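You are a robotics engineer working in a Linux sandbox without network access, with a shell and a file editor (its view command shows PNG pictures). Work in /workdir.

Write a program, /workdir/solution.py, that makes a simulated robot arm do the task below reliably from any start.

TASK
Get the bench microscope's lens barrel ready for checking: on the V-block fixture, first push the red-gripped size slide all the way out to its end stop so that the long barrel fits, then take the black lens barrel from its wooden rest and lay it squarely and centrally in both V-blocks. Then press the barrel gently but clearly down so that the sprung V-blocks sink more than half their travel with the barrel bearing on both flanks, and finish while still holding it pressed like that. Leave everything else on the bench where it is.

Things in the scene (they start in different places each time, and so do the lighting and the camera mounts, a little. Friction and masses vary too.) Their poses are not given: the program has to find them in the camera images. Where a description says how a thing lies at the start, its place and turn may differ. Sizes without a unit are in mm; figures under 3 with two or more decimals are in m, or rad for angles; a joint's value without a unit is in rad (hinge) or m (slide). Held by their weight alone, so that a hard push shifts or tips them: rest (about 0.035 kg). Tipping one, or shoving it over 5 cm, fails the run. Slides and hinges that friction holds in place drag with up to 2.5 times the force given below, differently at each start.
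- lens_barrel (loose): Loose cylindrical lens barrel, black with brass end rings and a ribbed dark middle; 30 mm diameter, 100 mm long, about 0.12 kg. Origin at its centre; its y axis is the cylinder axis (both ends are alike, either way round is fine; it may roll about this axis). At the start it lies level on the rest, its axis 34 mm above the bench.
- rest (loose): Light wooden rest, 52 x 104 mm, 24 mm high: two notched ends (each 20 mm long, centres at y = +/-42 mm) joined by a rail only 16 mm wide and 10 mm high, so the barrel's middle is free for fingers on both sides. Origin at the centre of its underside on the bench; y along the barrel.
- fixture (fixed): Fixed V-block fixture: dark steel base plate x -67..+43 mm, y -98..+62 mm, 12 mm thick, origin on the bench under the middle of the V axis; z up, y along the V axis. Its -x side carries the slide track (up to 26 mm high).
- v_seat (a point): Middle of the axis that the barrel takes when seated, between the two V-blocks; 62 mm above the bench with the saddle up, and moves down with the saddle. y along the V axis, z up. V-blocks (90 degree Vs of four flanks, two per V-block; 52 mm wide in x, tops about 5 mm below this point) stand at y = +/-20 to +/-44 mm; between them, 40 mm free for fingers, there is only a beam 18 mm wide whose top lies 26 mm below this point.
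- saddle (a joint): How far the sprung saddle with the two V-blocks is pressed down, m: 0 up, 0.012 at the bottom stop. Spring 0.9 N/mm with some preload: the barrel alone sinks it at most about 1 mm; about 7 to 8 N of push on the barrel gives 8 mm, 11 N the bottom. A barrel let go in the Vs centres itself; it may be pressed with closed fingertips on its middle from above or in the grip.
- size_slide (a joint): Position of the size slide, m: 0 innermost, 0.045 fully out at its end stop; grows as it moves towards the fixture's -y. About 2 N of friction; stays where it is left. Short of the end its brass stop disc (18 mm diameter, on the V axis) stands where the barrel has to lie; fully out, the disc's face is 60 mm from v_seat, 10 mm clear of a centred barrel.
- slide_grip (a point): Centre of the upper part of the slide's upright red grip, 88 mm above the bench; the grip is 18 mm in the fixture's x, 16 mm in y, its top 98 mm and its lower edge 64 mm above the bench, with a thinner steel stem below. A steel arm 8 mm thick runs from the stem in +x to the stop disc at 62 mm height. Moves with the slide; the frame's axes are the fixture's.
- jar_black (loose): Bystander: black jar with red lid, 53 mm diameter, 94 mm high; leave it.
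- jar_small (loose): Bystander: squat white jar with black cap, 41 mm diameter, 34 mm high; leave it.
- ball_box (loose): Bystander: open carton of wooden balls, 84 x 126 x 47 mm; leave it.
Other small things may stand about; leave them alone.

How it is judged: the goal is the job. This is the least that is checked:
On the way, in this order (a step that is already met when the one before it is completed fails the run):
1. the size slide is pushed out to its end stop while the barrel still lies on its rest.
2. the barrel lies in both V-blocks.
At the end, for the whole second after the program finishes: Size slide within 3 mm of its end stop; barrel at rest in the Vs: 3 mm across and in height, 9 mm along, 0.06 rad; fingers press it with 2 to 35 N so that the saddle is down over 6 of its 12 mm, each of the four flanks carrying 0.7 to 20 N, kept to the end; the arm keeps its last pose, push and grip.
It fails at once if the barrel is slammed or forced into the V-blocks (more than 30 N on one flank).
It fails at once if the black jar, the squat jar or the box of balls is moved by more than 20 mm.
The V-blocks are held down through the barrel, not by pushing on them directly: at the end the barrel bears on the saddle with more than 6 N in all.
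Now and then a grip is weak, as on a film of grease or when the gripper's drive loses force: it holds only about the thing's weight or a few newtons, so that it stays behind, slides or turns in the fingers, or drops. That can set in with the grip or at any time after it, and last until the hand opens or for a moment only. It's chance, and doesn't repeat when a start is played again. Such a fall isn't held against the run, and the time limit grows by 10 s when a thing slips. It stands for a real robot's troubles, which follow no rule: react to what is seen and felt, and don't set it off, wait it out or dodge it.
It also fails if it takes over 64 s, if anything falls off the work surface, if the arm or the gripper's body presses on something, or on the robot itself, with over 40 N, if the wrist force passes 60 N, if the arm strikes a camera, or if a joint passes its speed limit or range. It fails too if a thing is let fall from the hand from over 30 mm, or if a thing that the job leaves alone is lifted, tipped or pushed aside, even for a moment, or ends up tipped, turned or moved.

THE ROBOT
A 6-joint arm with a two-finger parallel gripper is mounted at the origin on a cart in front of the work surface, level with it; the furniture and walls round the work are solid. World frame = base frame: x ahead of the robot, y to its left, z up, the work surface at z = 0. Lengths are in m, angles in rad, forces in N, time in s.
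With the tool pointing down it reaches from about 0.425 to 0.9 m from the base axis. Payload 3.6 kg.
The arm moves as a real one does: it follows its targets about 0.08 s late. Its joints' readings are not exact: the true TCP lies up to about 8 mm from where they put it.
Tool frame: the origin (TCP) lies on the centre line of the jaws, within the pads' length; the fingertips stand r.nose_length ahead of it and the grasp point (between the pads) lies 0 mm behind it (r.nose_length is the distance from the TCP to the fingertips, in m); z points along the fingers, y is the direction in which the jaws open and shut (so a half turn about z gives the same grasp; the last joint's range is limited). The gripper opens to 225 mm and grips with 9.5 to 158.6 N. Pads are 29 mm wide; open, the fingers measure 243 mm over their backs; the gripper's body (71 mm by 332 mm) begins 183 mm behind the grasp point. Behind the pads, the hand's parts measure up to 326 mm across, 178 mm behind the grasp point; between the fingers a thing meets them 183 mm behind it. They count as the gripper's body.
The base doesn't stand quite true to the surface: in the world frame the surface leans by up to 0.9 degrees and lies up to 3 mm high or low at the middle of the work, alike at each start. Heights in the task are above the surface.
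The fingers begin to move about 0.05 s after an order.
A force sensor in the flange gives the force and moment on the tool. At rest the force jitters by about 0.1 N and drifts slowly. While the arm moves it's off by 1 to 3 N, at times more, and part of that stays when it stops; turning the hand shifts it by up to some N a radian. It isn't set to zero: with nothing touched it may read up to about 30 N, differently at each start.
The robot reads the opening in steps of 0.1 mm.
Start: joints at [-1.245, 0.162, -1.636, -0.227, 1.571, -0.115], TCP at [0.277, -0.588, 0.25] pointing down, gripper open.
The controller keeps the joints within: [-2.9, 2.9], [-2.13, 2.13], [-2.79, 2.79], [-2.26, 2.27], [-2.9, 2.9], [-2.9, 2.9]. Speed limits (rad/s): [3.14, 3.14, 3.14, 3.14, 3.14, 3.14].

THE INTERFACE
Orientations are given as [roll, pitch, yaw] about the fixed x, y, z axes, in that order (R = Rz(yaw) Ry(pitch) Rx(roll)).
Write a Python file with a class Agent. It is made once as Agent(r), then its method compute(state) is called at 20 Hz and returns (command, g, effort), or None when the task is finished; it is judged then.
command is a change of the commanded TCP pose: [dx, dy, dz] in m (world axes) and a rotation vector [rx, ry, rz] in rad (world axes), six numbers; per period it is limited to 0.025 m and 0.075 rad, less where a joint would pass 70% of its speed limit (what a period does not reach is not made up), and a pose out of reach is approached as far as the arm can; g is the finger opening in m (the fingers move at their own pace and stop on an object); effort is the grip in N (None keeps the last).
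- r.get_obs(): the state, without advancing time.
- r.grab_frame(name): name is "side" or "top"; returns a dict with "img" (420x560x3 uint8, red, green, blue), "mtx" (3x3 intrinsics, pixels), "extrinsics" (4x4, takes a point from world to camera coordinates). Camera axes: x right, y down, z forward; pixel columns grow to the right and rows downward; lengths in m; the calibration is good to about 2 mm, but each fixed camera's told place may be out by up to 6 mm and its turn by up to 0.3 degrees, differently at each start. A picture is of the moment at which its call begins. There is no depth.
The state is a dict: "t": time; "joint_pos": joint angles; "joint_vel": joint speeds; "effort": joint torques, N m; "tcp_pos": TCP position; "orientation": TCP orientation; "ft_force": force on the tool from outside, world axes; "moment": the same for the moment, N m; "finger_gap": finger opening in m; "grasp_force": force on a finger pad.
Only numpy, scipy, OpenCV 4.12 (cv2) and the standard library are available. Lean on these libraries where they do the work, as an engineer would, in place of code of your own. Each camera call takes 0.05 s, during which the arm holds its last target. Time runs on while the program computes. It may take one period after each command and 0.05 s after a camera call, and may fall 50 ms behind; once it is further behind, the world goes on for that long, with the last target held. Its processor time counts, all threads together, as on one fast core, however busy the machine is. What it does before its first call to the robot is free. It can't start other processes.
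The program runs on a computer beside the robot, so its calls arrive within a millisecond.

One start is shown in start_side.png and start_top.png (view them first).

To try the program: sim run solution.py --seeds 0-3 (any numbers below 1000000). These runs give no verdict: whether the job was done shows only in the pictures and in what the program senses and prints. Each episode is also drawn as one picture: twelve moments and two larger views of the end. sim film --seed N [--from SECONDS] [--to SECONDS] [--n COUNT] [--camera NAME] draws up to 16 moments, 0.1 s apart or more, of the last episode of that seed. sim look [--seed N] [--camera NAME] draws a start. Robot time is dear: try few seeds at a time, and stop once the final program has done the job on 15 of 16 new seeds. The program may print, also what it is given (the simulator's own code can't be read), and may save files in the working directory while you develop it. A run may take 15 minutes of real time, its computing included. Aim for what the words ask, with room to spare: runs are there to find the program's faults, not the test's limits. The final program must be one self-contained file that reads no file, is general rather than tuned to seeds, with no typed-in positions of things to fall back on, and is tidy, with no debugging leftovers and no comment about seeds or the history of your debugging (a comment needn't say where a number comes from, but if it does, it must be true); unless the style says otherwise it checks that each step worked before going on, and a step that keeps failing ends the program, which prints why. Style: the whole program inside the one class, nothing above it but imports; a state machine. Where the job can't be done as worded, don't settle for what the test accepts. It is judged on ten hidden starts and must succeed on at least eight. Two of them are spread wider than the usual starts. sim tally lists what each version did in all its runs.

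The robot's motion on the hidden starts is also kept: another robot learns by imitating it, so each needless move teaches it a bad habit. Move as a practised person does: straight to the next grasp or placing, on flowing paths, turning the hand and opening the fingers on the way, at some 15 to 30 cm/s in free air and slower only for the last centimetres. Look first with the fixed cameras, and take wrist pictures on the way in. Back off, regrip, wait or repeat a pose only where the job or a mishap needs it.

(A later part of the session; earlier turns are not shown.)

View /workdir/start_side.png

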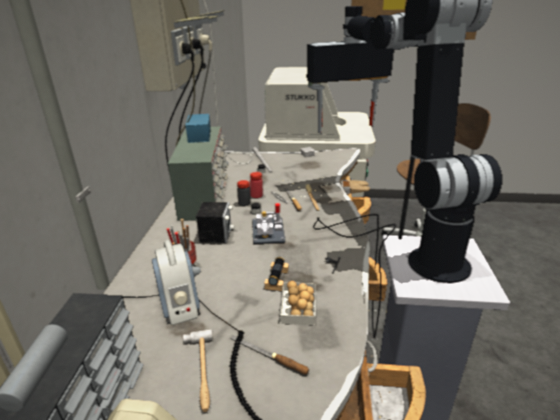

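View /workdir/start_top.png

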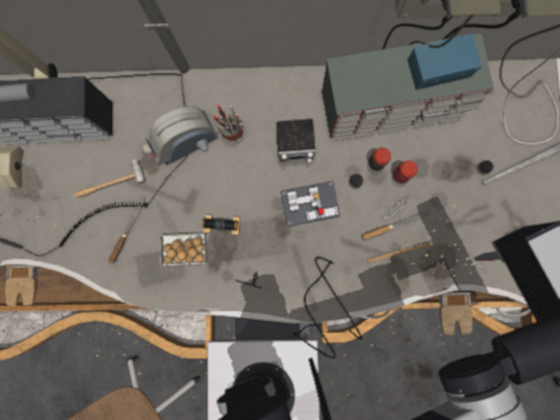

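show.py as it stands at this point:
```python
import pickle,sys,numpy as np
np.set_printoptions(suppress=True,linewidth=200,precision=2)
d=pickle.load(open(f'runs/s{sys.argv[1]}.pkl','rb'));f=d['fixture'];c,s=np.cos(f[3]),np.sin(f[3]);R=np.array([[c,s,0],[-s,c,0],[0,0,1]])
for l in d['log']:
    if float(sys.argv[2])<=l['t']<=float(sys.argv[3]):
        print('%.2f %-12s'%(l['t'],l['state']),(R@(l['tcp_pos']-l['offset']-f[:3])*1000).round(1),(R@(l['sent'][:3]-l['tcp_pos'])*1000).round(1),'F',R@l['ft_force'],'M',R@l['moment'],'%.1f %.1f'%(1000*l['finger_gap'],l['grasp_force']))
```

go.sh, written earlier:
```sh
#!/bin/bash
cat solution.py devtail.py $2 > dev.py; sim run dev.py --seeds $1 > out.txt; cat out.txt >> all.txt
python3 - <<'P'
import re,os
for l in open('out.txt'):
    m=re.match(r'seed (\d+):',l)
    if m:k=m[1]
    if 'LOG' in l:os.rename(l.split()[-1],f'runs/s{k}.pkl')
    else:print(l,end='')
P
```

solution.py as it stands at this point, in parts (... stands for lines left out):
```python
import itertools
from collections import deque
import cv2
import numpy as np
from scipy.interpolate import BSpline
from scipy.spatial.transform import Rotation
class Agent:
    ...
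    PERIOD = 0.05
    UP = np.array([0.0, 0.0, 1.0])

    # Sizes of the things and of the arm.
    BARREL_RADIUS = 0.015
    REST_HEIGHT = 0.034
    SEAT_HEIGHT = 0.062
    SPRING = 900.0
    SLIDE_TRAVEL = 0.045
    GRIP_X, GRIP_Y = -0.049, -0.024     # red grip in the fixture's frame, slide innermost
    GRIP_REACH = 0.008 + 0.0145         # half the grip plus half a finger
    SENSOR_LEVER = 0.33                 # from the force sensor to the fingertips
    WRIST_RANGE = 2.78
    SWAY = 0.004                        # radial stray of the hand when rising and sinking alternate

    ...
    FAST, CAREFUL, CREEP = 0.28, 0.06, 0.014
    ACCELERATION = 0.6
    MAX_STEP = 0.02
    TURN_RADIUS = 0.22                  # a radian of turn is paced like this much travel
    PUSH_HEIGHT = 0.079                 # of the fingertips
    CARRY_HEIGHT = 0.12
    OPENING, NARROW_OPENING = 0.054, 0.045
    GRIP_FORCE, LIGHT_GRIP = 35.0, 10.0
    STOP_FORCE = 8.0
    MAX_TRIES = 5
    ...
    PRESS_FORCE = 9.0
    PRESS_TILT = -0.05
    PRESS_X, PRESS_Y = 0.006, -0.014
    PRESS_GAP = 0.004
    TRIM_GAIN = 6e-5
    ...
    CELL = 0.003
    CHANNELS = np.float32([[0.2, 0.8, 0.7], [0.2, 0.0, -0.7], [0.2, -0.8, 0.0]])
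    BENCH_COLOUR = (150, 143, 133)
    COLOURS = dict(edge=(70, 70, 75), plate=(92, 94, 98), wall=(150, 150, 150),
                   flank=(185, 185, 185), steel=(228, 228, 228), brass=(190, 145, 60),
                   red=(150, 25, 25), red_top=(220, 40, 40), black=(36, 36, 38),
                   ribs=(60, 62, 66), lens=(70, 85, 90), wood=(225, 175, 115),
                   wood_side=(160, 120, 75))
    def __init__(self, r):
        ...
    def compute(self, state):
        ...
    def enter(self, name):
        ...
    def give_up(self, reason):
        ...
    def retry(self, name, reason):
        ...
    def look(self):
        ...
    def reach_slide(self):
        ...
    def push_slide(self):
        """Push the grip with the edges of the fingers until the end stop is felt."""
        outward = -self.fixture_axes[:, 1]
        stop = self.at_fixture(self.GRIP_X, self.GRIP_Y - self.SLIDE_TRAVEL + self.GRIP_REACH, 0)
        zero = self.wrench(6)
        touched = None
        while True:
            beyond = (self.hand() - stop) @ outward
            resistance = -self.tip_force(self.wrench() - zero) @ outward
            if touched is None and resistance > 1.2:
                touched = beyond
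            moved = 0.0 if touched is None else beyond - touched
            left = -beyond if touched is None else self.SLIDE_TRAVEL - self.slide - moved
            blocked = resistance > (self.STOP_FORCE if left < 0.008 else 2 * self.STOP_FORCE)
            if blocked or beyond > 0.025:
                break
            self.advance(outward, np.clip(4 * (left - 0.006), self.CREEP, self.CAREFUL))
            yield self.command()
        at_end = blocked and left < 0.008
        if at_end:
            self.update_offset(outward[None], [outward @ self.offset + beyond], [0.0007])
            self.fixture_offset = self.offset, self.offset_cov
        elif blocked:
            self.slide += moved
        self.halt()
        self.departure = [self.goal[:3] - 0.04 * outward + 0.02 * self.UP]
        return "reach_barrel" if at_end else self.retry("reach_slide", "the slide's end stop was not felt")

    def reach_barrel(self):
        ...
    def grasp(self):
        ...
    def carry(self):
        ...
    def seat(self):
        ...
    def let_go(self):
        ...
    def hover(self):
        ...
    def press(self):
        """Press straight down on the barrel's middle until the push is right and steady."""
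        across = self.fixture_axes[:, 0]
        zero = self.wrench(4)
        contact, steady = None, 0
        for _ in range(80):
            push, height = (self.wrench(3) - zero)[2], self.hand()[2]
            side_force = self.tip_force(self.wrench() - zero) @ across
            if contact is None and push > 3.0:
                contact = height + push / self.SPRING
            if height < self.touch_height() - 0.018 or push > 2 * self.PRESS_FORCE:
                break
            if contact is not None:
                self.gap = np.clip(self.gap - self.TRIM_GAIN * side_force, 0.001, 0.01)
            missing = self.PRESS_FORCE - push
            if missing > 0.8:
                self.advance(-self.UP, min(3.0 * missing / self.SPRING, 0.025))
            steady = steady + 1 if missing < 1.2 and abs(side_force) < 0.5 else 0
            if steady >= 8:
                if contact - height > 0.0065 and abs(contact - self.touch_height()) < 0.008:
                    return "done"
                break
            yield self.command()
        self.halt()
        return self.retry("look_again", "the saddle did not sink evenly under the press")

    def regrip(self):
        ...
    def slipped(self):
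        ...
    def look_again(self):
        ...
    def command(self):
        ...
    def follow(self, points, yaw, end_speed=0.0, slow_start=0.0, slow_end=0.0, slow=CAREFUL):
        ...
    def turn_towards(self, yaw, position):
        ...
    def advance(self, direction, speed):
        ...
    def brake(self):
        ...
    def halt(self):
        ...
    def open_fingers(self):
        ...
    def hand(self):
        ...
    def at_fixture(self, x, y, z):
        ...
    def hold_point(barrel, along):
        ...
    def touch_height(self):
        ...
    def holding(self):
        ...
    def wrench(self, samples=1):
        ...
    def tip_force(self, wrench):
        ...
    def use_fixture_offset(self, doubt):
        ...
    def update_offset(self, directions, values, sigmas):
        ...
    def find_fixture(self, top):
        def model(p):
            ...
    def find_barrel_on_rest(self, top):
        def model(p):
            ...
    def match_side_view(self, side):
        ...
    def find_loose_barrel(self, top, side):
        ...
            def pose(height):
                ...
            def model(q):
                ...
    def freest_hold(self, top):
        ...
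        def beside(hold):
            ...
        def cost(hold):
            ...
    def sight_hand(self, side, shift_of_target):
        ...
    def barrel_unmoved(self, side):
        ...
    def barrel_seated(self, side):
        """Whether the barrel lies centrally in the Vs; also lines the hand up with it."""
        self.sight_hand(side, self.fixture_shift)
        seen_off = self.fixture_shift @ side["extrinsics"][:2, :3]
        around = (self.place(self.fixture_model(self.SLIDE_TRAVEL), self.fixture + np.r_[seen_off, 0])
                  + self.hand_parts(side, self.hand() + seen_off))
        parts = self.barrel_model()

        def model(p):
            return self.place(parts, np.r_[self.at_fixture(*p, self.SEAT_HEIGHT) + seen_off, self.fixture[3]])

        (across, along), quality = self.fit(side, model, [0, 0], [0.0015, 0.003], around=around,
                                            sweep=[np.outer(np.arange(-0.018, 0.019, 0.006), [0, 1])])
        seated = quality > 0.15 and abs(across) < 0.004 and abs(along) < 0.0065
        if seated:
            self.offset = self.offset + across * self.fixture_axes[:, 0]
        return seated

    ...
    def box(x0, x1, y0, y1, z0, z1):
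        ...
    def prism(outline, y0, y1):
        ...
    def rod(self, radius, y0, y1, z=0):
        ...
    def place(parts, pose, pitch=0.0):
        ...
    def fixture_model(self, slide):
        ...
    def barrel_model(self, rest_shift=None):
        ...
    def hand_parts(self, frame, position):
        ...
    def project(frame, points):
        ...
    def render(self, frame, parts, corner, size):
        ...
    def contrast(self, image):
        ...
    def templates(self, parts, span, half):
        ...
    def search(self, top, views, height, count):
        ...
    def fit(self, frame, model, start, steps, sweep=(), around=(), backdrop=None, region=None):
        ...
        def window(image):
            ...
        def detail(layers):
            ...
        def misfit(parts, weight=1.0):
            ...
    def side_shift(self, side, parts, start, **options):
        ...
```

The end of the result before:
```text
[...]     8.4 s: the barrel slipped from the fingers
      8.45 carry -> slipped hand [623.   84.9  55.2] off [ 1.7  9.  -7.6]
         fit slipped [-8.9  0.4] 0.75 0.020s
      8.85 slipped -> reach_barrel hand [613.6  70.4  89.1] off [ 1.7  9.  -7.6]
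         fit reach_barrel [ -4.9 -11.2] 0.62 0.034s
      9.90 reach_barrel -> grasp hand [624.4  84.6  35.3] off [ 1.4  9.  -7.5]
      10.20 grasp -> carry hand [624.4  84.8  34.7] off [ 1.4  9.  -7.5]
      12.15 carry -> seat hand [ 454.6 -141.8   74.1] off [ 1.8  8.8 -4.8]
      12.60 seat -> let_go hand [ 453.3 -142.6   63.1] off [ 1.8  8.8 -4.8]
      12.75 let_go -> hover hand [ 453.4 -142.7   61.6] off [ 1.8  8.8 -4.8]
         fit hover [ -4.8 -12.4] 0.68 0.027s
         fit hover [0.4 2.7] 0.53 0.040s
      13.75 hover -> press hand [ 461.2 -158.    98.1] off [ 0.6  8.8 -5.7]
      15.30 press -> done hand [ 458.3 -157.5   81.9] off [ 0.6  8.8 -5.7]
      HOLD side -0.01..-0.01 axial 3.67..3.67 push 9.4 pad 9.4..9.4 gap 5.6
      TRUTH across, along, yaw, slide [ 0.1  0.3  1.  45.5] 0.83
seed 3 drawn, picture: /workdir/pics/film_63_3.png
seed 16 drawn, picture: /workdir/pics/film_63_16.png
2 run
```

```bash
cd /workdir; cat > peaks.py <<'E'
import pickle,numpy as np,sys
for k in sys.argv[1:]:
  L=pickle.load(open(f'runs/s{k}.pkl','rb'))['log'];F0=L[0]['ft_force'];d={}
  for l in L:d[l['state']]=max(d.get(l['state'],0),np.linalg.norm(l['ft_force']-F0))
  print(k,{a:round(float(b)) for a,b in d.items()})
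E
python3 peaks.py 3 16; python3 show.py 3 4.7 5.55; python3 show.py 3 7.9 9.1 | cut -c1-100;python3 show.py 16 11.4 12.8 | cut -c1-100
```

```text
3 {'look': 0, 'reach_slide': 6, 'push_slide': 7, 'reach_barrel': 26, 'grasp': 4, 'carry': 7, 'slipped': 8, 'seat': 7, 'let_go': 9, 'hover': 7, 'press': 10, 'done': 9}
16 {'look': 0, 'reach_slide': 8, 'push_slide': 9, 'reach_barrel': 26, 'grasp': 4, 'carry': 6, 'slipped': 9, 'seat': 5, 'let_go': 6, 'hover': 5, 'press': 12, 'done': 12}
4.74 push_slide   [-49.4 -39.1  90.1] [ 0.4 -2.6 -0.1] F [ 1.52  1.59 -1.68] M [0.83 0.52 0.03] 0.5 1.3
4.79 push_slide   [-49.2 -40.6  90.2] [ 0.2 -1.8 -0.2] F [ 1.57  1.38 -1.46] M [0.81 0.51 0.02] 0.5 1.2
4.84 push_slide   [-49.1 -41.6  90.3] [ 0.1 -1.5 -0.3] F [ 1.44  2.48 -1.56] M [0.84 0.5  0.03] 0.5 1.2
4.89 push_slide   [-49.1 -42.3  90.4] [ 0.1 -1.5 -0.4] F [ 1.69  2.72 -1.53] M [0.86 0.5  0.01] 0.5 1.2
4.94 push_slide   [-49.1 -43.   90.4] [ 0.1 -1.5 -0.4] F [ 1.17  1.86 -1.92] M [0.86 0.5  0.02] 0.5 1.2
4.99 push_slide   [-49.1 -43.7  90.4] [ 0.1 -1.5 -0.4] F [ 0.61  1.97 -2.28] M [0.89 0.5  0.02] 0.5 1.2
5.04 push_slide   [-49.  -44.4  90.4] [ 0.  -1.5 -0.4] F [ 1.86  1.84 -2.37] M [0.88 0.49 0.02] 0.5 1.2
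5.09 push_slide   [-49.  -45.1  90.5] [-0.  -1.5 -0.5] F [ 2.12  1.29 -1.43] M [0.86 0.49 0.03] 0.5 1.2
5.14 push_slide   [-49.  -45.8  90.5] [-0.  -1.5 -0.5] F [ 1.9   1.76 -1.37] M [0.87 0.52 0.02] 0.5 1.2
5.19 push_slide   [-48.9 -46.4  90.5] [-0.1 -1.6 -0.5] F [ 1.32  6.36 -0.37] M [2.48 0.75 0.04] 0.5 3.6
5.24 reach_barrel [-48.9 -46.5  90.4] [1.7 0.1 0.7] F [-4.23 13.88  9.09] M [4.81 2.59 0.01] 0.5 7.1
5.29 reach_barrel [-48.7 -46.6  90.4] [3.5 2.8 2. ] F [-11.18  19.32  11.06] M [ 6.37  5.04 -0.08] 0.5 9.2
5.34 reach_barrel [-48.3 -46.6  90.5] [3.2 7.  3.6] F [-12.94  15.26  -4.08] M [ 5.76  5.25 -0.1 ] 0.5 8.3
5.39 reach_barrel [-45.9 -46.2  92.2] [ 1.3 12.3  4.2] F [ 2.79 -2.35  0.95] M [-0.21  0.02  0.04] 0.5 0.0
5.44 reach_barrel [-43.4 -44.1  94.3] [ 0.1 17.3  4.6] F [ 4.94 -4.3   2.08] M [-0.41 -0.22  0.03] 0.5 0.0
5.49 reach_barrel [-43.  -39.1  95.8] [ 1.6 20.7  6. ] F [ 3.55 -3.94 -1.04] M [-0.31  0.01  0.02] 0.5 0.0
5.54 reach_barrel [-42.6 -32.2  97.6] [ 3.1 20.8  6.3] F [ 3.11 -2.59 -2.27] M [-0.17  0.13  0.03] 0.5 0.0
7.94 reach_barrel [ 67.5 193.5  84.7] [ -6.3   1.3 -24.3] F [-1.18  0.03  0.95] M [-0.05  0.08 -0.01
7.99 reach_barrel [ 67.4 193.5  76.4] [ -6.1   1.3 -20.5] F [-2.34 -0.41 -0.64] M [-0.06  0.12  0.01
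8.04 reach_barrel [ 67.3 193.5  69.5] [ -6.    1.3 -16.6] F [-1.03 -0.54 -1.21] M [-0.07  0.12  0.  
8.09 reach_barrel [ 67.3 193.5  64. ] [ -5.9   1.3 -14.2] F [-0.49 -0.47 -1.07] M [-0.07  0.12 -0.01
8.14 reach_barrel [ 67.5 193.5  60.1] [ -5.9   1.3 -13.2] F [-0.71 -0.65  0.03] M [-0.06  0.07  0.  
8.19 reach_barrel [ 67.4 193.5  56.6] [ -5.7   1.4 -12.7] F [-0.71 -2.06  0.66] M [-0.1   0.05 -0.01
8.24 reach_barrel [ 66.8 193.8  52.9] [ -5.1   1.1 -12.1] F [-0.81 -0.52  0.7 ] M [-0.07  0.07 -0.01
8.29 reach_barrel [ 65.8 194.   49.1] [ -4.1   0.9 -11.2] F [-1.22  0.05  1.52] M [-0.03  0.11 -0.  
8.34 reach_barrel [ 65.  194.   45.3] [ -3.1   0.9 -10.1] F [-1.03 -1.51  1.04] M [-0.08  0.1  -0.01
8.39 reach_barrel [ 64.3 194.1  41.7] [-2.4  0.8 -7.2] F [-1.63 -1.98  1.2 ] M [-0.06  0.11 -0.01] 5
8.44 reach_barrel [ 63.6 194.3  38.5] [-1.7  0.6 -4.5] F [-0.6  -0.3  -0.63] M [-0.05  0.09  0.  ] 5
8.49 grasp        [ 63.  194.4  36.4] [-1.1  0.6 -2.4] F [-1.11 -0.72 -1.16] M [-0.05  0.11 -0.  ] 5
8.54 grasp        [ 62.8 194.5  35.4] [-0.8  0.5 -1.4] F [-0.75 -0.75 -0.52] M [-0.06  0.09  0.  ] 5
8.59 grasp        [ 62.6 194.5  35. ] [-0.6  0.4 -1. ] F [-0.33  0.03 -0.33] M [-0.04  0.06 -0.01] 5
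8.64 grasp        [ 62.5 194.6  34.9] [-0.6  0.3 -0.9] F [-0.84  0.15  0.19] M [-0.03  0.06 -0.01] 4
8.69 grasp        [ 62.5 194.6  34.9] [-0.5  0.3 -0.9] F [-0.45  0.31  0.26] M [-0.03  0.06  0.  ] 3
8.74 grasp        [ 62.4 194.7  34.8] [-0.4  0.3 -0.8] F [-0.44  0.48  0.21] M [-0.03  0.06 -0.  ] 3
8.79 carry        [ 62.3 194.6  34.8] [1.4 1.2 0.7] F [-0.19  0.5   0.81] M [ 0.02 -0.02 -0.02] 29.5
8.84 carry        [ 62.3 194.7  34.8] [3.2 1.  3.7] F [-0.43 -1.55  0.81] M [-0.38 -0.04 -0.01] 29.5
8.89 carry        [ 62.2 195.1  34.7] [3.9 0.4 6.8] F [-2.03  0.05  1.  ] M [-0.02  0.26  0.01] 31.6
8.94 carry        [ 61.6 195.2  34.5] [ 4.2  0.  10. ] F [-0.02 -0.75 -2.19] M [-0.1   0.06 -0.01] 3
8.99 carry        [ 61.3 195.1  35.8] [ 4.1 -0.4 13.2] F [ 0.37 -0.91 -1.77] M [-0.05  0.05 -0.  ] 3
9.04 carry        [ 61.5 195.2  38.8] [ 3.4 -1.3 16.1] F [-0.24  0.65 -2.08] M [-0.05  0.01 -0.  ] 3
9.09 carry        [ 61.8 195.2  43.2] [ 2.4 -2.9 19. ] F [ 0.18 -0.4  -1.13] M [-0.06 -0.02  0.  ] 3
11.40 carry        [ 57.5  96.7 117.8] [-21.4 -30.1  -1.2] F [ 1.78  2.06 -1.53] M [ 0.11  0.06 -0.0
11.45 carry        [ 49.3  85.5 117.8] [-19.8 -30.3  -3.2] F [0.74 1.04 0.59] M [ 0.06  0.19 -0.02] 
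11.50 carry        [ 41.6  74.1 117.5] [-18.8 -30.5  -5.7] F [0.79 1.   1.12] M [ 0.06  0.22 -0.  ] 
11.55 carry        [ 34.6  62.5 116.3] [-18.  -29.7  -8. ] F [0.96 0.56 3.22] M [ 0.06  0.12 -0.02] 
11.60 carry        [ 28.  51. 114.] [-16.7 -27.4 -10. ] F [-0.31 -1.09  2.56] M [-0.03  0.13 -0.02] 
11.65 carry        [ 21.7  40.  110.9] [-14.8 -24.  -11.6] F [-1.23 -2.16  1.1 ] M [-0.15  0.18 -0.0
11.70 carry        [ 16.   30.2 107. ] [-12.4 -20.1 -12.8] F [ 0.23 -2.29  2.8 ] M [-0.19  0.22 -0.0
11.75 carry        [ 11.2  21.8 102.8] [ -9.9 -15.8 -13.7] F [-0.52 -2.95  1.84] M [-0.23  0.28 -0.0
11.80 carry        [ 7.8 14.9 99.4] [ -8.  -11.5 -15. ] F [-0.65 -1.43  2.65] M [-0.19  0.27 -0.01] 
11.85 carry        [ 5.6  9.7 95.5] [ -6.5  -7.7 -14.8] F [ 0.05 -2.02  3.04] M [-0.23  0.22 -0.02] 
11.90 carry        [ 3.9  6.1 91.1] [ -5.1  -5.  -13.3] F [ 0.4  -0.49  2.88] M [-0.13  0.23 -0.02] 
11.95 carry        [ 2.7  4.  87. ] [ -4.   -3.4 -12.1] F [-0.73 -0.29  0.89] M [-0.11  0.2  -0.  ] 
12.00 carry        [ 2.1  2.7 83.6] [ -3.5  -2.4 -11.7] F [-0.79  0.1   2.7 ] M [0.01 0.16 0.01] 29.
12.05 carry        [ 1.7  1.8 80.3] [ -3.   -1.5 -10. ] F [-0.45 -0.22  3.33] M [0.02 0.12 0.01] 29.
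12.10 carry        [ 1.2  1.2 76.9] [-2.5 -0.9 -6.9] F [0.95 0.38 1.68] M [ 0.01  0.08 -0.01] 29.5 3
12.15 seat         [ 0.6  0.9 74.1] [-1.8 -0.6 -5.1] F [-0.43 -0.45  0.04] M [ 0.04  0.12 -0.01] 29.
12.20 seat         [ 0.   0.7 72.4] [-1.2 -0.5 -4.4] F [-0.63  0.03  2.3 ] M [0.09 0.17 0.  ] 29.5 3
12.25 seat         [-0.2  0.5 71.1] [-0.9 -0.2 -4.1] F [-0.06  0.39  3.57] M [0.07 0.13 0.  ] 29.5 3
12.30 seat         [-0.3  0.2 70. ] [-0.7 -0.  -4. ] F [0.11 0.09 2.46] M [ 0.05  0.11 -0.  ] 29.5 3
12.35 seat         [-0.4  0.1 68.8] [-0.5  0.1 -3.8] F [-0.71  0.01  2.87] M [0.04 0.12 0.  ] 29.5 3
12.40 seat         [-0.5 -0.  67.6] [-0.4  0.2 -3.6] F [-0.02 -0.68  3.29] M [ 0.07  0.11 -0.01] 29.
12.45 seat         [-0.5 -0.1 66.4] [-0.3  0.3 -3.4] F [-0.1  -0.32  2.96] M [ 0.06  0.11 -0.01] 29.
12.50 seat         [-0.6 -0.2 65.3] [-0.2  0.4 -3.3] F [ 0.28 -0.52  2.86] M [ 0.07  0.1  -0.01] 29.
12.55 seat         [-0.6 -0.2 64.2] [-0.1  0.3 -3.2] F [ 0.49 -0.15  2.61] M [ 0.08  0.09 -0.01] 29.
12.60 let_go       [-0.6 -0.1 63.1] [-0.1  0.2 -2.1] F [-2.6  -0.23  4.99] M [0.22 0.8  0.07] 29.5 3
12.65 let_go       [-0.6 -0.1 62.1] [-0.1  0.2 -1.1] F [-2.75 -0.25  4.81] M [0.2  0.85 0.05] 29.8 1
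12.70 let_go       [-0.6 -0.1 61.6] [-0.1  0.2 -0.6] F [ 0.69 -0.68  2.16] M [0.02 0.05 0.01] 32.7 0
12.75 hover        [-0.5 -0.2 61.6] [ 1.8 -0.9  0.9] F [ 0.73 -0.94  2.96] M [-0.01  0.    0.02] 38.
12.80 hover        [-0.5 -0.2 61.6] [ 3.5 -0.7  3.9] F [ 0.57 -0.57  3.56] M [ 0.04  0.09 -0.  ] 42.
```

```bash
cd /workdir; python3 - <<'E'
s=open('/workdir/solution.py').read()
a="""        self.departure = [self.goal[:3] - 0.04 * outward"""
assert a in s
s=s.replace(a,"""        self.goal[:3] -= 0.004 * outward        # takes the load off the stop at once
"""+a)
open('/workdir/solution.py','w').write(s)
E
./go.sh 100-109 | grep -v " -> \|fit reach\|printed\|drawn"; python3 peaks.py $(seq 100 109)
```

```text
seed 100: ran (18.4 s, 1.0 s of it while the program computed)
  peaks (forces smoothed over 0.04 s; joint_speed as a share of its limit): {'wrist_N': 11.15, 'joint_speed': 0.33}
         fit hover [-6.5 -7.6] 0.73 0.028s
         fit hover [-0.4  2.7] 0.58 0.052s
      HOLD side -0.05..-0.05 axial -0.85..-0.85 push 8.8 pad 9.3..9.3 gap 6.1
      TRUTH across, along, yaw, slide [-0.2  1.1  0.5 45.7] 0.83
seed 101: ran (18.06 s, 1.01 s of it while the program computed)
  peaks (forces smoothed over 0.04 s; joint_speed as a share of its limit): {'wrist_N': 15.67, 'joint_speed': 0.35}
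         fit hover [ -2.5 -15.8] 0.74 0.036s
         fit hover [-0.2  0.3] 0.47 0.024s
      HOLD side 0.03..0.03 axial 3.56..3.56 push 8.9 pad 9.6..9.6 gap 5.4
      TRUTH across, along, yaw, slide [-0.5 -2.3 -4.1 45.1] 0.81
seed 102: ran (18.43 s, 0.98 s of it while the program computed)
  peaks (forces smoothed over 0.04 s; joint_speed as a share of its limit): {'wrist_N': 12.97, 'joint_speed': 0.3}
         fit hover [ -2.4 -16.9] 0.78 0.032s
         fit hover [-1.   2.8] 0.45 0.040s
      HOLD side -0.01..-0.01 axial 1.04..1.04 push 9.0 pad 8.7..8.8 gap 6.2
      TRUTH across, along, yaw, slide [-0.3 -0.9 -0.4 45.8] 0.82
seed 103: ran (18.18 s, 1.13 s of it while the program computed)
  peaks (forces smoothed over 0.04 s; joint_speed as a share of its limit): {'wrist_N': 17.91, 'joint_speed': 0.31}
         fit hover [ 1.  -7.4] 0.49 0.023s
         fit hover [0.2 2.6] 0.59 0.040s
      HOLD side 0.03..0.03 axial 2.43..2.43 push 8.9 pad 8.8..8.8 gap 4.3
      TRUTH across, along, yaw, slide [-0.1 -0.7 -5.3 45.4] 0.82
seed 104: ran (20.51 s, 1.21 s of it while the program computed)
  peaks (forces smoothed over 0.04 s; joint_speed as a share of its limit): {'wrist_N': 9.67, 'joint_speed': 0.33}
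    8.4 s: the barrel slipped from the fingers
         fit slipped [-2.5 -0.6] 0.65 0.020s
         fit hover [  1.9 -10.6] 0.79 0.032s
         fit hover [-0.5  2.4] 0.68 0.076s
      HOLD side -0.00..-0.00 axial 0.17..0.17 push 8.7 pad 8.9..8.9 gap 6.0
      TRUTH across, along, yaw, slide [-0.2  0.5  3.3 45.8] 0.81
seed 105: ran (17.92 s, 0.92 s of it while the program computed)
  peaks (forces smoothed over 0.04 s; joint_speed as a share of its limit): {'wrist_N': 11.37, 'joint_speed': 0.27}
         fit hover [ -1.3 -12.8] 0.75 0.032s
         fit hover [-1.2  3.6] 0.60 0.040s
      HOLD side 0.04..0.04 axial 2.31..2.31 push 8.1 pad 10.2..10.7 gap 6.6
      TRUTH across, along, yaw, slide [-0.4 -0.5 -6.3 46.2] 0.80
seed 106: ran (18.35 s, 1.3 s of it while the program computed)
  peaks (forces smoothed over 0.04 s; joint_speed as a share of its limit): {'wrist_N': 19.52, 'joint_speed': 0.35}
         fit hover [ -2.6 -11.7] 0.68 0.035s
         fit hover [-0.2  0.5] 0.60 0.028s
      HOLD side -0.00..-0.00 axial 2.45..2.45 push 9.1 pad 8.7..8.7 gap 5.3
      TRUTH across, along, yaw, slide [-0.2 -1.8 -1.6 44.4] 0.80
seed 107: ran (17.55 s, 1.1 s of it while the program computed)
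  peaks (forces smoothed over 0.04 s; joint_speed as a share of its limit): {'wrist_N': 16.14, 'joint_speed': 0.28}
         fit hover [-5.9 -8. ] 0.45 0.024s
         fit hover [0.1 1.2] 0.57 0.032s
      HOLD side -0.02..-0.02 axial 2.89..2.89 push 9.8 pad 8.7..8.7 gap 4.6
      TRUTH across, along, yaw, slide [ 0.1 -0.2 -1.9 45.2] 0.81
seed 108: ran (17.77 s, 1.12 s of it while the program computed)
  peaks (forces smoothed over 0.04 s; joint_speed as a share of its limit): {'wrist_N': 10.99, 'joint_speed': 0.3}
         fit hover [-6.1 -6.3] 0.72 0.027s
         fit hover [-1.8  2.1] 0.49 0.040s
      HOLD side -0.03..-0.03 axial 3.64..3.64 push 8.8 pad 9.8..9.9 gap 6.3
      TRUTH across, along, yaw, slide [-0.4 -0.8  6.1 45.6] 0.83
seed 109: ran (17.51 s, 0.86 s of it while the program computed)
  peaks (forces smoothed over 0.04 s; joint_speed as a share of its limit): {'wrist_N': 11.81, 'joint_speed': 0.3}
         fit hover [-0.1 -4.2] 0.80 0.031s
         fit hover [-0.7  1. ] 0.62 0.032s
      HOLD side -0.03..-0.03 axial 3.03..3.03 push 9.6 pad 9.3..9.3 gap 5.8
      TRUTH across, along, yaw, slide [-0.4 -0.5  0.7 45.4] 0.84
10 run
100 {'look': 0, 'reach_slide': 6, 'push_slide': 8, 'reach_barrel': 11, 'grasp': 2, 'carry': 5, 'seat': 7, 'let_go': 8, 'hover': 5, 'press': 13, 'done': 12}
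101 {'look': 0, 'reach_slide': 5, 'push_slide': 7, 'reach_barrel': 17, 'grasp': 5, 'carry': 7, 'seat': 3, 'let_go': 4, 'hover': 5, 'press': 12, 'done': 12}
102 {'look': 0, 'reach_slide': 4, 'push_slide': 7, 'reach_barrel': 15, 'grasp': 2, 'carry': 4, 'seat': 3, 'let_go': 5, 'hover': 3, 'press': 10, 'done': 10}
103 {'look': 0, 'reach_slide': 5, 'push_slide': 3, 'reach_barrel': 22, 'grasp': 3, 'carry': 5, 'seat': 3, 'let_go': 5, 'hover': 3, 'press': 9, 'done': 10}
104 {'look': 0, 'reach_slide': 6, 'push_slide': 3, 'reach_barrel': 9, 'grasp': 3, 'carry': 5, 'slipped': 10, 'seat': 4, 'let_go': 6, 'hover': 4, 'press': 11, 'done': 10}
105 {'look': 0, 'reach_slide': 6, 'push_slide': 5, 'reach_barrel': 8, 'grasp': 1, 'carry': 7, 'seat': 3, 'let_go': 5, 'hover': 5, 'press': 11, 'done': 11}
106 {'look': 0, 'reach_slide': 7, 'push_slide': 5, 'reach_barrel': 21, 'grasp': 6, 'carry': 7, 'seat': 4, 'let_go': 4, 'hover': 5, 'press': 10, 'done': 11}
107 {'look': 0, 'reach_slide': 7, 'push_slide': 7, 'reach_barrel': 20, 'grasp': 2, 'carry': 5, 'seat': 4, 'let_go': 5, 'hover': 4, 'press': 10, 'done': 10}
108 {'look': 0, 'reach_slide': 7, 'push_slide': 5, 'reach_barrel': 11, 'grasp': 2, 'carry': 5, 'seat': 3, 'let_go': 4, 'hover': 5, 'press': 11, 'done': 11}
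109 {'look': 0, 'reach_slide': 5, 'push_slide': 6, 'reach_barrel': 15, 'grasp': 4, 'carry': 6, 'seat': 3, 'let_go': 4, 'hover': 4, 'press': 11, 'done': 12}
```

```bash
cd /workdir; python3 - <<'E'
s=open('/workdir/solution.py').read()
def rep(a,b):
    global s
    assert s.count(a)==1,(a,s.count(a))
    s=s.replace(a,b)
rep('''            push, height = (self.wrench(3) - zero)[2], self.hand()[2]
''','''            at_wrist, height = (self.wrench(3) - zero)[2], self.hand()[2]
            at_pads = 2 * self.obs["grasp_force"]       # the pad reading is half of the load on the tips
            push = (at_wrist + at_pads) / 2
''')
rep("or push > 2 * self.PRESS_FORCE:","or at_wrist > 2 * self.PRESS_FORCE:")
rep('''            return self.place(parts, np.r_[self.at_fixture(*p, self.SEAT_HEIGHT) + seen_off, self.fixture[3]])
''','''            centre = self.at_fixture(*p, self.SEAT_HEIGHT - self.SADDLE_SAG)
            return self.place(parts, np.r_[centre + seen_off, self.fixture[3]])
''')
rep("abs(along) < 0.0065","abs(along) < 0.006")
rep("    SPRING = 900.0\n","    SADDLE_SAG = 0.001                  # under the barrel's own weight\n    SPRING = 900.0\n")
open('/workdir/solution.py','w').write(s)
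E
sed -n '305,$p' solution.py; awk 'length>120' solution.py; wc -l solution.py
```

```text
            steady = steady + 1 if missing < 1.2 and abs(side_force) < 0.5 else 0
            if steady >= 8:
                if contact - height > 0.0065 and abs(contact - self.touch_height()) < 0.008:
                    return "done"
                break
            yield self.command()
        self.halt()
        return self.retry("look_again", "the saddle did not sink evenly under the press")

    def regrip(self):
        """Let go of a weak grip where the barrel lies, to take it afresh."""
        return "grasp" if (yield from self.open_fingers()) else self.give_up("the fingers do not open")

    def slipped(self):
        """Stop; carry on from here if the barrel has stayed behind or has dropped into the Vs."""
        yield from self.brake()
        if np.linalg.norm((self.fixture - self.goal)[:2]) < 0.006:
            return "let_go"
        if np.linalg.norm((self.barrel - self.goal)[:2]) < 0.07:
            yield from self.open_fingers()
            if self.barrel_unmoved(self.robot.grab_frame("side")):
                return "reach_barrel"
        return "look_again"

    def look_again(self):
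        """Clear the top camera's view and find the barrel once it lies still."""
        self.gap, self.effort = max(self.gap, self.NARROW_OPENING), self.LIGHT_GRIP
        self.tilt, self.on_rest = 0.0, False
        for swing in (-0.45, -0.35):
            raised = np.r_[self.goal[:2], 0.17]
            aside = Rotation.from_euler("z", swing).apply(raised)
            for _ in self.follow([self.goal[:3] + 0.04 * self.UP, raised, aside], self.goal[3], slow_start=0.01):
                yield self.command()
            last = None
            for _ in range(12):
                top = self.robot.grab_frame("top")
                if not self.find_loose_barrel(top, self.robot.grab_frame("side")):
                    break
                if last is not None and np.linalg.norm((self.barrel - last)[:2]) < 0.0015:
                    error = (self.barrel[:3] - self.at_fixture(0, 0, self.SEAT_HEIGHT)) @ self.fixture_axes
                    self.seen_seated = (abs(error) < [0.003, 0.005, 0.006]).all()
                    if self.seen_seated:
                        self.departure = [self.at_fixture(self.PRESS_X, self.PRESS_Y, z) for z in (0.17, 0.13)]
                        return "hover"
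                    self.hold_along = self.freest_hold(top)
                    return "reach_barrel"
                last = self.barrel
                yield self.command()
        return self.give_up("the barrel is not to be found")

    # ------------------------------------------------------------------ motion and touch

    def command(self):
        """The order that takes the hand to `goal`, with changes of offset and tilt blended in."""
        climb, self.last_height = self.goal[2] - self.last_height, self.goal[2]
        if abs(climb) > 0.0006 and np.sign(climb) != self.climbing:
            self.sway = self.SWAY * abs(self.climbing) * np.sign(climb)
            self.climbing = np.sign(climb)
        elif abs(climb) > 0.0003:
            self.sway *= 0.93
        wanted = self.offset + self.sway * np.r_[self.goal[:2], 0.0] / np.hypot(*self.goal[:2])
        self.applied_offset = self.applied_offset + np.clip(wanted - self.applied_offset, -0.0018, 0.0018)
        self.applied_tilt += np.clip(self.tilt - self.applied_tilt, -0.006, 0.006)
        step = self.goal[:3] + self.applied_offset - self.sent_position
        step /= max(1.0, np.linalg.norm(step) / self.MAX_STEP)
        attitude = Rotation.from_euler("xz", [self.applied_tilt, self.goal[3]])
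        turn = (attitude * self.sent_attitude.inv()).as_rotvec()
        self.sent_position, self.sent_attitude = self.sent_position + step, attitude
        return [*step, *turn], self.gap, self.effort

    def follow(self, points, yaw, end_speed=0.0, slow_start=0.0, slow_end=0.0, slow=CAREFUL):
        """Move `goal` along a spline guided by `departure` and the points; yields the distance left."""
        guide, self.departure = np.array([self.goal[:3], *self.departure, *points]), []
        degree = min(2, len(guide) - 1)
        knots = np.r_[[0] * degree, np.linspace(0, 1, len(guide) - degree + 1), [1] * degree]
        curve = BSpline(knots, guide, degree)(np.linspace(0, 1, 400))
        travel = np.r_[0, np.cumsum(np.linalg.norm(np.diff(curve, axis=0), axis=1))]
        share = np.interp(travel / max(travel[-1], 1e-6), [0.1, 0.85], [0, 1])
        turn = self.turn_towards(yaw, guide[-1]) * share ** 2 * (3 - 2 * share)
        poses = np.c_[curve, self.goal[3] + turn]
        steps = np.diff(poses, axis=0) * [1, 1, 1, self.TURN_RADIUS]
        lengths = np.linalg.norm(steps, axis=1) + 1e-9
        arc = np.r_[0, np.cumsum(lengths)]
        bend = np.linalg.norm(np.gradient(steps / lengths[:, None], arc[1:], axis=0), axis=1)
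        limit = np.minimum(self.FAST, np.sqrt(1.5 * self.ACCELERATION / (bend + 1e-6)))
        limit[(arc[1:] < slow_start) | (arc[1:] > arc[-1] - slow_end)] = slow
        limit[-1] = end_speed
        reserve = limit ** 2 + 2 * self.ACCELERATION * arc[1:]
        limit = np.sqrt(np.minimum.accumulate(reserve[::-1])[::-1] - 2 * self.ACCELERATION * arc[1:] + 1e-9)
        done = 0.0
        while done < arc[-1]:
            allowed = np.interp(done + 0.5 * self.speed * self.PERIOD, arc[1:], limit)
            self.speed = min(self.speed + self.ACCELERATION * self.PERIOD, max(allowed, self.CREEP))
            done += self.speed * self.PERIOD
            previous = self.goal
            self.goal = np.array([np.interp(done, arc, column) for column in poses.T])
            self.heading = (self.goal - previous)[:3] / (self.speed * self.PERIOD)
            yield travel[-1] - np.interp(done, arc, travel)
        self.speed = end_speed

    def turn_towards(self, yaw, position):
        """The least turn that lines the hand up with `yaw` and that the wrist can make."""
        swing = np.arctan2(position[1], position[0]) - np.arctan2(self.goal[1], self.goal[0])
        wrist = self.obs["joint_pos"][5] + swing
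        turns = (yaw - self.goal[3]) % np.pi + np.pi * np.arange(-2, 2)
        return min(turns[abs(wrist - turns) < self.WRIST_RANGE], key=abs)

    def advance(self, direction, speed):
        self.speed = min(speed, self.speed + self.ACCELERATION * self.PERIOD)
        self.heading = direction
        self.goal[:3] += direction * self.speed * self.PERIOD

    def brake(self):
        while self.speed > self.CAREFUL:
            self.advance(self.heading, self.speed - self.CAREFUL)
            yield self.command()
        self.speed = 0.0

    def halt(self):
        """Stop where the hand is, giving up the lead that the goal has on it."""
        self.goal[:3], self.applied_offset = self.hand(), self.offset
        self.speed, self.sway, self.last_height = 0.0, 0.0, self.goal[2]

    def open_fingers(self):
        self.gap, self.effort = self.NARROW_OPENING, self.LIGHT_GRIP
        for _ in range(15):
            yield self.command()
            if self.obs["finger_gap"] > 2 * self.BARREL_RADIUS + 0.006:
                return True
        return False

    def hand(self):
        return self.obs["tcp_pos"] - self.offset

    def at_fixture(self, x, y, z):
        return self.fixture[:3] + self.fixture_axes @ [x, y, z]

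    @staticmethod
    def hold_point(barrel, along):
        return barrel[:3] + along * np.array([-np.sin(barrel[3]), np.cos(barrel[3]), 0.0])

    def touch_height(self):
        """Height of the TCP when the fingertips touch the top of the seated barrel."""
        return self.SEAT_HEIGHT + self.BARREL_RADIUS + self.nose

    def holding(self):
        return abs(self.obs["finger_gap"] - 2 * self.BARREL_RADIUS) < 0.006

    def wrench(self, samples=1):
        return np.mean(list(self.history)[-samples:], axis=0)

    def tip_force(self, wrench):
        """Sideways force at the fingertips, from the moment: it is less noisy than the force."""
        return np.cross(self.UP, wrench[3:]) / self.SENSOR_LEVER

    def use_fixture_offset(self, doubt):
        """Start from the offset found at the slide; `doubt` is how far it may differ here."""
        self.offset, cov = self.fixture_offset
        self.offset_cov = cov + np.diag(doubt) ** 2

    def update_offset(self, directions, values, sigmas):
        """Kalman update of the offset with measurements of it along some directions."""
        cov = self.offset_cov
        gain = cov @ directions.T @ np.linalg.inv(directions @ cov @ directions.T + np.diag(sigmas) ** 2)
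        self.offset = self.offset + gain @ (values - directions @ self.offset)
        self.offset_cov = cov - gain @ directions @ cov

    # ------------------------------------------------------------------ finding things

    def find_fixture(self, top):
        def model(p):
            return self.place(self.fixture_model(p[3]), [p[0], p[1], 0.0, p[2]])

        for guess in self.search(top, self.fixture_views, 0.03, 3):
            p, quality = self.fit(top, model, [*guess, 0.0], [0.0015, 0.0015, 0.02, 0.0015],
                                  sweep=[np.outer(np.arange(0, self.SLIDE_TRAVEL, 0.005), [0, 0, 0, 1])])
            if quality > 0.45:
                self.fixture, self.slide = np.array([p[0], p[1], 0.0, p[2]]), p[3]
                self.fixture_axes = Rotation.from_euler("z", p[2]).as_matrix()
                return True
        return False

    def find_barrel_on_rest(self, top):
        def model(p):
            return self.place(self.barrel_model(rest_shift=p[3]), [p[0], p[1], self.REST_HEIGHT, p[2]])

        p, quality = max((self.fit(top, model, [*guess, 0.0], [0.0015, 0.0015, 0.03, 0.0015])
                          for guess in self.search(top, self.rest_views, self.REST_HEIGHT, 2)),
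                         key=lambda result: result[1])
        self.barrel, self.barrel_parts = np.array([p[0], p[1], self.REST_HEIGHT, p[2]]), model(p)
        return quality > 0.45

    def match_side_view(self, side):
        """Measure where the side camera sees barrel and fixture; one stands in for the other if it is hidden."""
        ticks = np.arange(-0.024, 0.025, 0.004)
        grid = [np.array(list(itertools.product(ticks, ticks)))]
        fixture = self.place(self.fixture_model(self.slide), self.fixture)
        barrel_shift, barrel_quality = self.side_shift(side, self.barrel_parts, [0, 0], sweep=grid)
        fixture_shift, fixture_quality = self.side_shift(side, fixture, barrel_shift)
        if fixture_quality < 0.35:
            fixture_shift, fixture_quality = self.side_shift(side, fixture, [0, 0], sweep=grid)
        self.fixture_shift = fixture_shift if fixture_quality > 0.3 else barrel_shift
        agree = np.linalg.norm(barrel_shift - self.fixture_shift) < 0.008
        self.barrel_shift = barrel_shift if agree and barrel_quality > 0.4 else self.fixture_shift
        return fixture_quality > 0.3 or barrel_quality > 0.5

    def find_loose_barrel(self, top, side):
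        """Find the barrel wherever it lies: its place from above, its height from the side."""
        eye = np.linalg.inv(top["extrinsics"])[:3, 3]
        seen_off = np.r_[self.fixture_shift @ side["extrinsics"][:2, :3], 0.0]
        parts, fixture, level = self.barrel_model(), self.fixture_model(self.SLIDE_TRAVEL), 0.04
        best, found = 0.9, False
        for guess in self.search(top, self.barrel_views, level, 5):
            around = fixture if np.linalg.norm(guess[:2] - self.fixture[:2]) < 0.15 else []
            p, from_above = self.fit(top, lambda p: self.place(parts, [p[0], p[1], level, p[2]]), guess,
                                     [0.0015, 0.0015, 0.03], around=self.place(around, self.fixture))
            if from_above < 0.4:
                continue

            def pose(height):
                seen = np.array([p[0], p[1], level])
                return np.r_[seen + (eye - seen) * (height - level) / (eye[2] - level), p[2]]

            def model(q):
                return self.place(parts, pose(q[0]) + seen_off + [q[2], 0, 0, 0], pitch=q[1])

            (height, pitch, mismatch), from_side = self.fit(
                side, model, [level, 0.0, 0.0], [0.0015, 0.04, 0.0015],
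                sweep=[np.outer(np.arange(-0.028, 0.037, 0.004), [1, 0, 0])],
                around=self.place(around, self.fixture + seen_off), region=model([0.02, 0, 0]) + model([0.07, 0, 0]))
            score = from_above + from_side
            if score > best and 0.005 < height < 0.09 and abs(mismatch) < 0.01:
                best, found = score, True
                self.barrel = pose(self.BARREL_RADIUS if height < 0.02 else height)
                self.barrel_parts = self.place(parts, self.barrel, pitch)
                self.barrel_shift = self.side_shift(side, self.barrel_parts, self.fixture_shift,
                                                    around=self.place(around, self.fixture + seen_off))[0]
                if score > 1.2:
                    break
        return found

    def freest_hold(self, top):
        """The place along the barrel beside which the picture is most like bare bench."""
        features = np.log(np.float32(top["img"]) + 10) @ self.CHANNELS * np.float32([0.5, 1, 1])
        across, along = np.meshgrid(np.r_[-37:-19, 20:38] / 1000, np.arange(-18, 19) / 1000)
        turn = Rotation.from_euler("z", self.barrel[3]).as_matrix()

        def beside(hold):
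            points = np.dstack([across, along + hold, 0 * along]) @ turn.T + self.barrel[:3]
            return cv2.remap(features, np.float32(self.project(top, points)), None, cv2.INTER_LINEAR).reshape(-1, 3)

        bench = np.median(np.vstack([beside(hold) for hold in np.arange(-0.1, 0.11, 0.02)]), axis=0)

        def cost(hold):
            clutter = np.maximum(np.linalg.norm(beside(hold) - bench, axis=1) - 0.08, 0).mean()
            point = self.hold_point(self.barrel, hold)[:2]
            tried = sum(np.linalg.norm(point - blocked) < 0.012 for blocked in self.blocked_holds)
            return clutter + 0.1 * abs(hold) + tried

        return min(np.arange(-0.03, 0.031, 0.003), key=cost)

    def sight_hand(self, side, shift_of_target):
        """Compare the fingers with their target in a side picture, and correct the offset."""
        axes = side["extrinsics"][:2, :3]
        hand = self.hand_parts(side, self.obs["tcp_pos"])
        lines = [np.outer(np.arange(-0.021, 0.022, 0.003), axis) for axis in np.eye(2)]
        shift, quality = self.side_shift(
            side, hand, shift_of_target - axes @ self.offset, sweep=lines, backdrop=self.backdrop,
            region=[part for part in hand if part[1] == "pad"])
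        if quality < 0.35:
            return False
        self.update_offset(axes, shift_of_target - shift, [0.0008, 0.0015])
        return True

    def barrel_unmoved(self, side):
        hand = self.hand_parts(side, self.hand() + self.barrel_shift @ side["extrinsics"][:2, :3])
        shift, quality = self.side_shift(side, self.barrel_parts, self.barrel_shift, around=hand)
        return quality > 0.4 and np.linalg.norm(shift - self.barrel_shift) < 0.003

    def barrel_seated(self, side):
        """Whether the barrel lies centrally in the Vs; also lines the hand up with it."""
        self.sight_hand(side, self.fixture_shift)
        seen_off = self.fixture_shift @ side["extrinsics"][:2, :3]
        around = (self.place(self.fixture_model(self.SLIDE_TRAVEL), self.fixture + np.r_[seen_off, 0])
                  + self.hand_parts(side, self.hand() + seen_off))
        parts = self.barrel_model()

        def model(p):
            centre = self.at_fixture(*p, self.SEAT_HEIGHT - self.SADDLE_SAG)
            return self.place(parts, np.r_[centre + seen_off, self.fixture[3]])

        (across, along), quality = self.fit(side, model, [0, 0], [0.0015, 0.003], around=around,
                                            sweep=[np.outer(np.arange(-0.018, 0.019, 0.006), [0, 1])])
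        seated = quality > 0.15 and abs(across) < 0.004 and abs(along) < 0.006
        if seated:
            self.offset = self.offset + across * self.fixture_axes[:, 0]
        return seated

    # ------------------------------------------------------------------ solid models
    # A model is a list of convex parts (layer, material, vertices); higher layers hide lower ones.

    @staticmethod
    def box(x0, x1, y0, y1, z0, z1):
        return np.array(list(itertools.product((x0, x1), (y0, y1), (z0, z1)))) / 1000

    @staticmethod
    def prism(outline, y0, y1):
        return np.array([(x, y, z) for x, z in outline for y in (y0, y1)]) / 1000

    def rod(self, radius, y0, y1, z=0):
        angles = np.linspace(0, 2 * np.pi, 16, endpoint=False)
        return self.prism(zip(radius * np.cos(angles), z + radius * np.sin(angles)), y0, y1)

    @staticmethod
    def place(parts, pose, pitch=0.0):
        turn = Rotation.from_euler("xz", [pitch, pose[3]]).as_matrix()
        return [(layer, material, points @ turn.T + pose[:3]) for layer, material, points in parts]

    def fixture_model(self, slide):
        x, y, disc = 1000 * self.GRIP_X, 1000 * (self.GRIP_Y - slide), -15 - 1000 * slide
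        parts = [(0, "edge", self.box(-67, 43, -98, 62, 0, 12)),
                 (1, "plate", self.box(-67, 43, -98, 62, 12, 12)),
                 (2, "wall", self.box(-60, -37, -92, -1, 12, 20)),
                 (3, "steel", self.box(-60, -37, -92, -1, 20, 20)),
                 (3, "steel", self.box(-9, 9, -20, 20, 36, 36)),
                 (7, "steel", self.box(x, 0, y - 4, y + 4, 62, 66)),
                 (8, "brass", self.rod(9, disc - 8, disc, 62)),
                 (8, "red", self.box(x - 9, x + 9, y - 8, y + 8, 64, 98)),
                 (9, "red_top", self.box(x - 9, x + 9, y - 8, y + 8, 98, 98))]
        for ends in ((-44, -20), (20, 44)):
            parts.append((4, "wall", self.box(-26, 26, *ends, 28, 45)))
            for s in (-1, 1):
                parts += [(4, "wall", self.prism([(4 * s, 45), (26 * s, 45), (26 * s, 57), (16 * s, 57)], *ends)),
                          (5, "flank", self.prism([(0, 41), (16 * s, 57)], *ends)),
                          (6, "steel", self.box(16 * s, 26 * s, *ends, 57, 57))]
        return parts

    def barrel_model(self, rest_shift=None):
        """The barrel about its centre; with `rest_shift`, on a rest that far along its axis."""
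        cuts = (-50, -43, -15, 15, 43, 50)
        bands = zip(("brass", "black", "ribs", "black", "brass"), cuts, cuts[1:])
        parts = [(12, material, self.rod(15, y0, y1)) for material, y0, y1 in bands]
        parts += [(12, "lens", self.rod(13, y, y)) for y in (-50, 50)]
        if rest_shift is not None:
            for y in 1000 * rest_shift + np.array([-42, 42]):
                parts += [(0, "wood_side", self.box(-26, 26, y - 10, y + 10, -34, -10)),
                          (1, "wood", self.box(-26, 26, y - 10, y + 10, -10, -10))]
        return parts

    def hand_parts(self, frame, position):
        """The hand as it is now, put at `position`; the edges that face the camera are lit on their own."""
        _, pitch, yaw = self.obs["orientation"]
        eye = np.linalg.inv(frame["extrinsics"])[:3, 3]
        near = -14.5 * np.sign((eye - position)[:2] @ [np.cos(yaw), np.sin(yaw)])
        parts = [(23, "body", self.box(-166, 166, -35.5, 35.5, 183, 310))]
        for s in (-1, 1):
            face, inner, tip, middle, root = s * (500 * self.obs["finger_gap"] + np.array([0, 2.2, 9, 11.5, 14]))
            lower = [(inner, -11), (tip, -11), (inner, 88), (middle, 88)]
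            upper = [(inner, 88), (middle, 88), (inner, 183), (root, 183)]
            parts += [(20, "pad", self.box(face, inner, -14.5, 14.5, -11, 88)),
                      (20, "finger", self.prism(lower, -14.5, 14.5)),
                      (21, "finger", self.prism(upper, -14.5, 14.5)),
                      (22, "finger_edge", self.prism(lower + upper, near, near))]
        return self.place(parts, np.r_[position, yaw + np.pi / 2], pitch)

    # ------------------------------------------------------------------ matching models to pictures

    @staticmethod
    def project(frame, points):
        pixels = (points @ frame["extrinsics"][:3, :3].T + frame["extrinsics"][:3, 3]) @ frame["mtx"].T
        return pixels[..., :2] / pixels[..., 2:]

    def render(self, frame, parts, corner, size):
        """The model's materials, and the share of each pixel of a window that each one covers."""
        fine = 4
        materials = sorted({material for _, material, _ in parts})
        eye = np.linalg.inv(frame["extrinsics"])[:3, 3]
        labels = np.zeros((size[1] * fine, size[0] * fine), np.uint8)
        for _, material, points in sorted(parts, key=lambda p: (p[0], -np.linalg.norm(p[2].mean(0) - eye))):
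            outline = np.rint(((self.project(frame, points) - corner + 0.5) * fine - 0.5) * 16)
            cv2.fillConvexPoly(labels, cv2.convexHull(outline.astype(np.int32)),
                               materials.index(material) + 1, cv2.LINE_8, 4)
        cover = np.dstack([cv2.resize(cv2.compare(labels, i + 1, cv2.CMP_EQ), tuple(size), interpolation=cv2.INTER_AREA)
                           for i in range(len(materials))])
        return materials, cv2.GaussianBlur(np.float32(cover) / 255, (0, 0), 0.8)

    def contrast(self, image):
        """Local contrast of brightness and hue, which shadows change little."""
        features = np.log(np.float32(image) + 10) @ self.CHANNELS
        return features - cv2.GaussianBlur(features, (0, 0), 5)

    def templates(self, parts, span, half):
        """Plan views of a model at turns of 10 degrees."""
        far = 10.0
        plan = dict(mtx=np.diag([far / self.CELL, far / self.CELL, 1]),
                    extrinsics=np.array([[0, 1, 0, 0], [1, 0, 0, 0], [0, 0, -1, far], [0, 0, 0, 1]]))
        views = []
        for yaw in np.arange(-span / 2, span / 2 - 0.01, np.radians(10)):
            materials, cover = self.render(plan, self.place(parts, [0, 0, 0, yaw]), -half, [2 * half + 1] * 2)
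            colours = np.array([self.COLOURS[m] for m in materials]) - self.BENCH_COLOUR
            views.append((yaw, self.contrast(self.BENCH_COLOUR + cover @ colours)))
        return views

    def search(self, top, views, height, count):
        """The likeliest (x, y, yaw) of a thing within the arm's reach, best first."""
        x, y = np.meshgrid(np.arange(0.2, 0.95, self.CELL), np.arange(-0.55, 0.6, self.CELL), indexing="ij")
        pixels = np.float32(self.project(top, np.dstack([x, y, np.full_like(x, height)])))
        plan = self.contrast(cv2.remap(top["img"], pixels, None, cv2.INTER_LINEAR, borderMode=cv2.BORDER_REPLICATE))
        scores = np.array([cv2.matchTemplate(plan, view, cv2.TM_CCOEFF_NORMED) for _, view in views])
        best, half = scores.max(0), len(views[0][1]) // 2
        for _ in range(count):
            column, row = cv2.minMaxLoc(best)[3]
            yield x[row + half, 0], y[0, column + half], views[scores[:, row, column].argmax()][0]
            cv2.circle(best, (column, row), 15, -1.0, cv2.FILLED)

    def fit(self, frame, model, start, steps, sweep=(), around=(), backdrop=None, region=None):
        """Adjust the parameters of `model` until its drawing matches the picture.

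        The materials' colours are solved for and only fine detail is compared, so the
        lighting matters little. `sweep` holds sets of moves to try first, `around` the
        known parts nearby, `backdrop` a picture without the thing. Returns the parameters
        and the share of otherwise unexplained detail that the model explains.
        """
        p, moves = np.array(start, float), np.diag(steps)
        pixels = self.project(frame, np.vstack([points for *_, points in region or model(p)])).astype(int)
        corner = np.maximum(pixels.min(0) - 9, 0)
        end = np.minimum(pixels.max(0) + 10, frame["img"].shape[1::-1])
        if min(end - corner) < 10:
            return p, 0.0

        def window(image):
            return np.float32(image[corner[1]:end[1], corner[0]:end[0]]) ** 0.75 / 3 @ self.CHANNELS

        def detail(layers):
            return (layers - cv2.GaussianBlur(layers, (0, 0), 2.5)).reshape(-1, layers.shape[2])

        picture = window(frame["img"])
        behind = 0.0 if backdrop is None else window(backdrop)

        def misfit(parts, weight=1.0):
            if not parts and not around:
                return detail(picture - behind)
            cover = self.render(frame, [*parts, *around], corner, end - corner)[1]
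            drawn, seen = detail(cover), detail(picture - behind * (1 - cover.sum(2, keepdims=True)))
            weighted = (drawn * weight).T
            return seen - drawn @ np.linalg.solve(weighted @ drawn + 0.01 * np.eye(len(weighted)), weighted @ seen)

        for trials in sweep:
            p = min(p + trials, key=lambda q: np.log1p((misfit(model(q)) ** 2).sum(1)).sum())
        weight = 1.0
        for _ in range(8):
            error = misfit(model(p), weight)
            weight = 1 / (1 + (error ** 2).sum(1, keepdims=True))
            slopes = np.array([np.ravel(misfit(model(p - m), weight) - misfit(model(p + m), weight)) / 2
                               for m in moves])
            weighted = slopes * np.repeat(weight, 3)
            change = np.linalg.solve(weighted @ slopes.T + 0.001 * np.eye(len(p)), weighted @ error.ravel())
            p = p + np.clip(1.3 * change, -2, 2) @ moves
            if abs(change).max() < 0.1:
                break
        near = abs(detail(self.render(frame, model(p), corner, end - corner)[1])).max(1) > 0.05
        return p, 1 - ((error[near] ** 2).sum() + 1e-6) / ((misfit([])[near] ** 2).sum() + 1e-6)

    def side_shift(self, side, parts, start, **options):
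        """How far to the right and down of its place the side camera sees a model, in m."""
        axes = side["extrinsics"][:2, :3]
        return self.fit(side, lambda p: [(layer, material, points + p @ axes) for layer, material, points in parts],
                        start, [0.0015, 0.0015], **options)
772 solution.py
```

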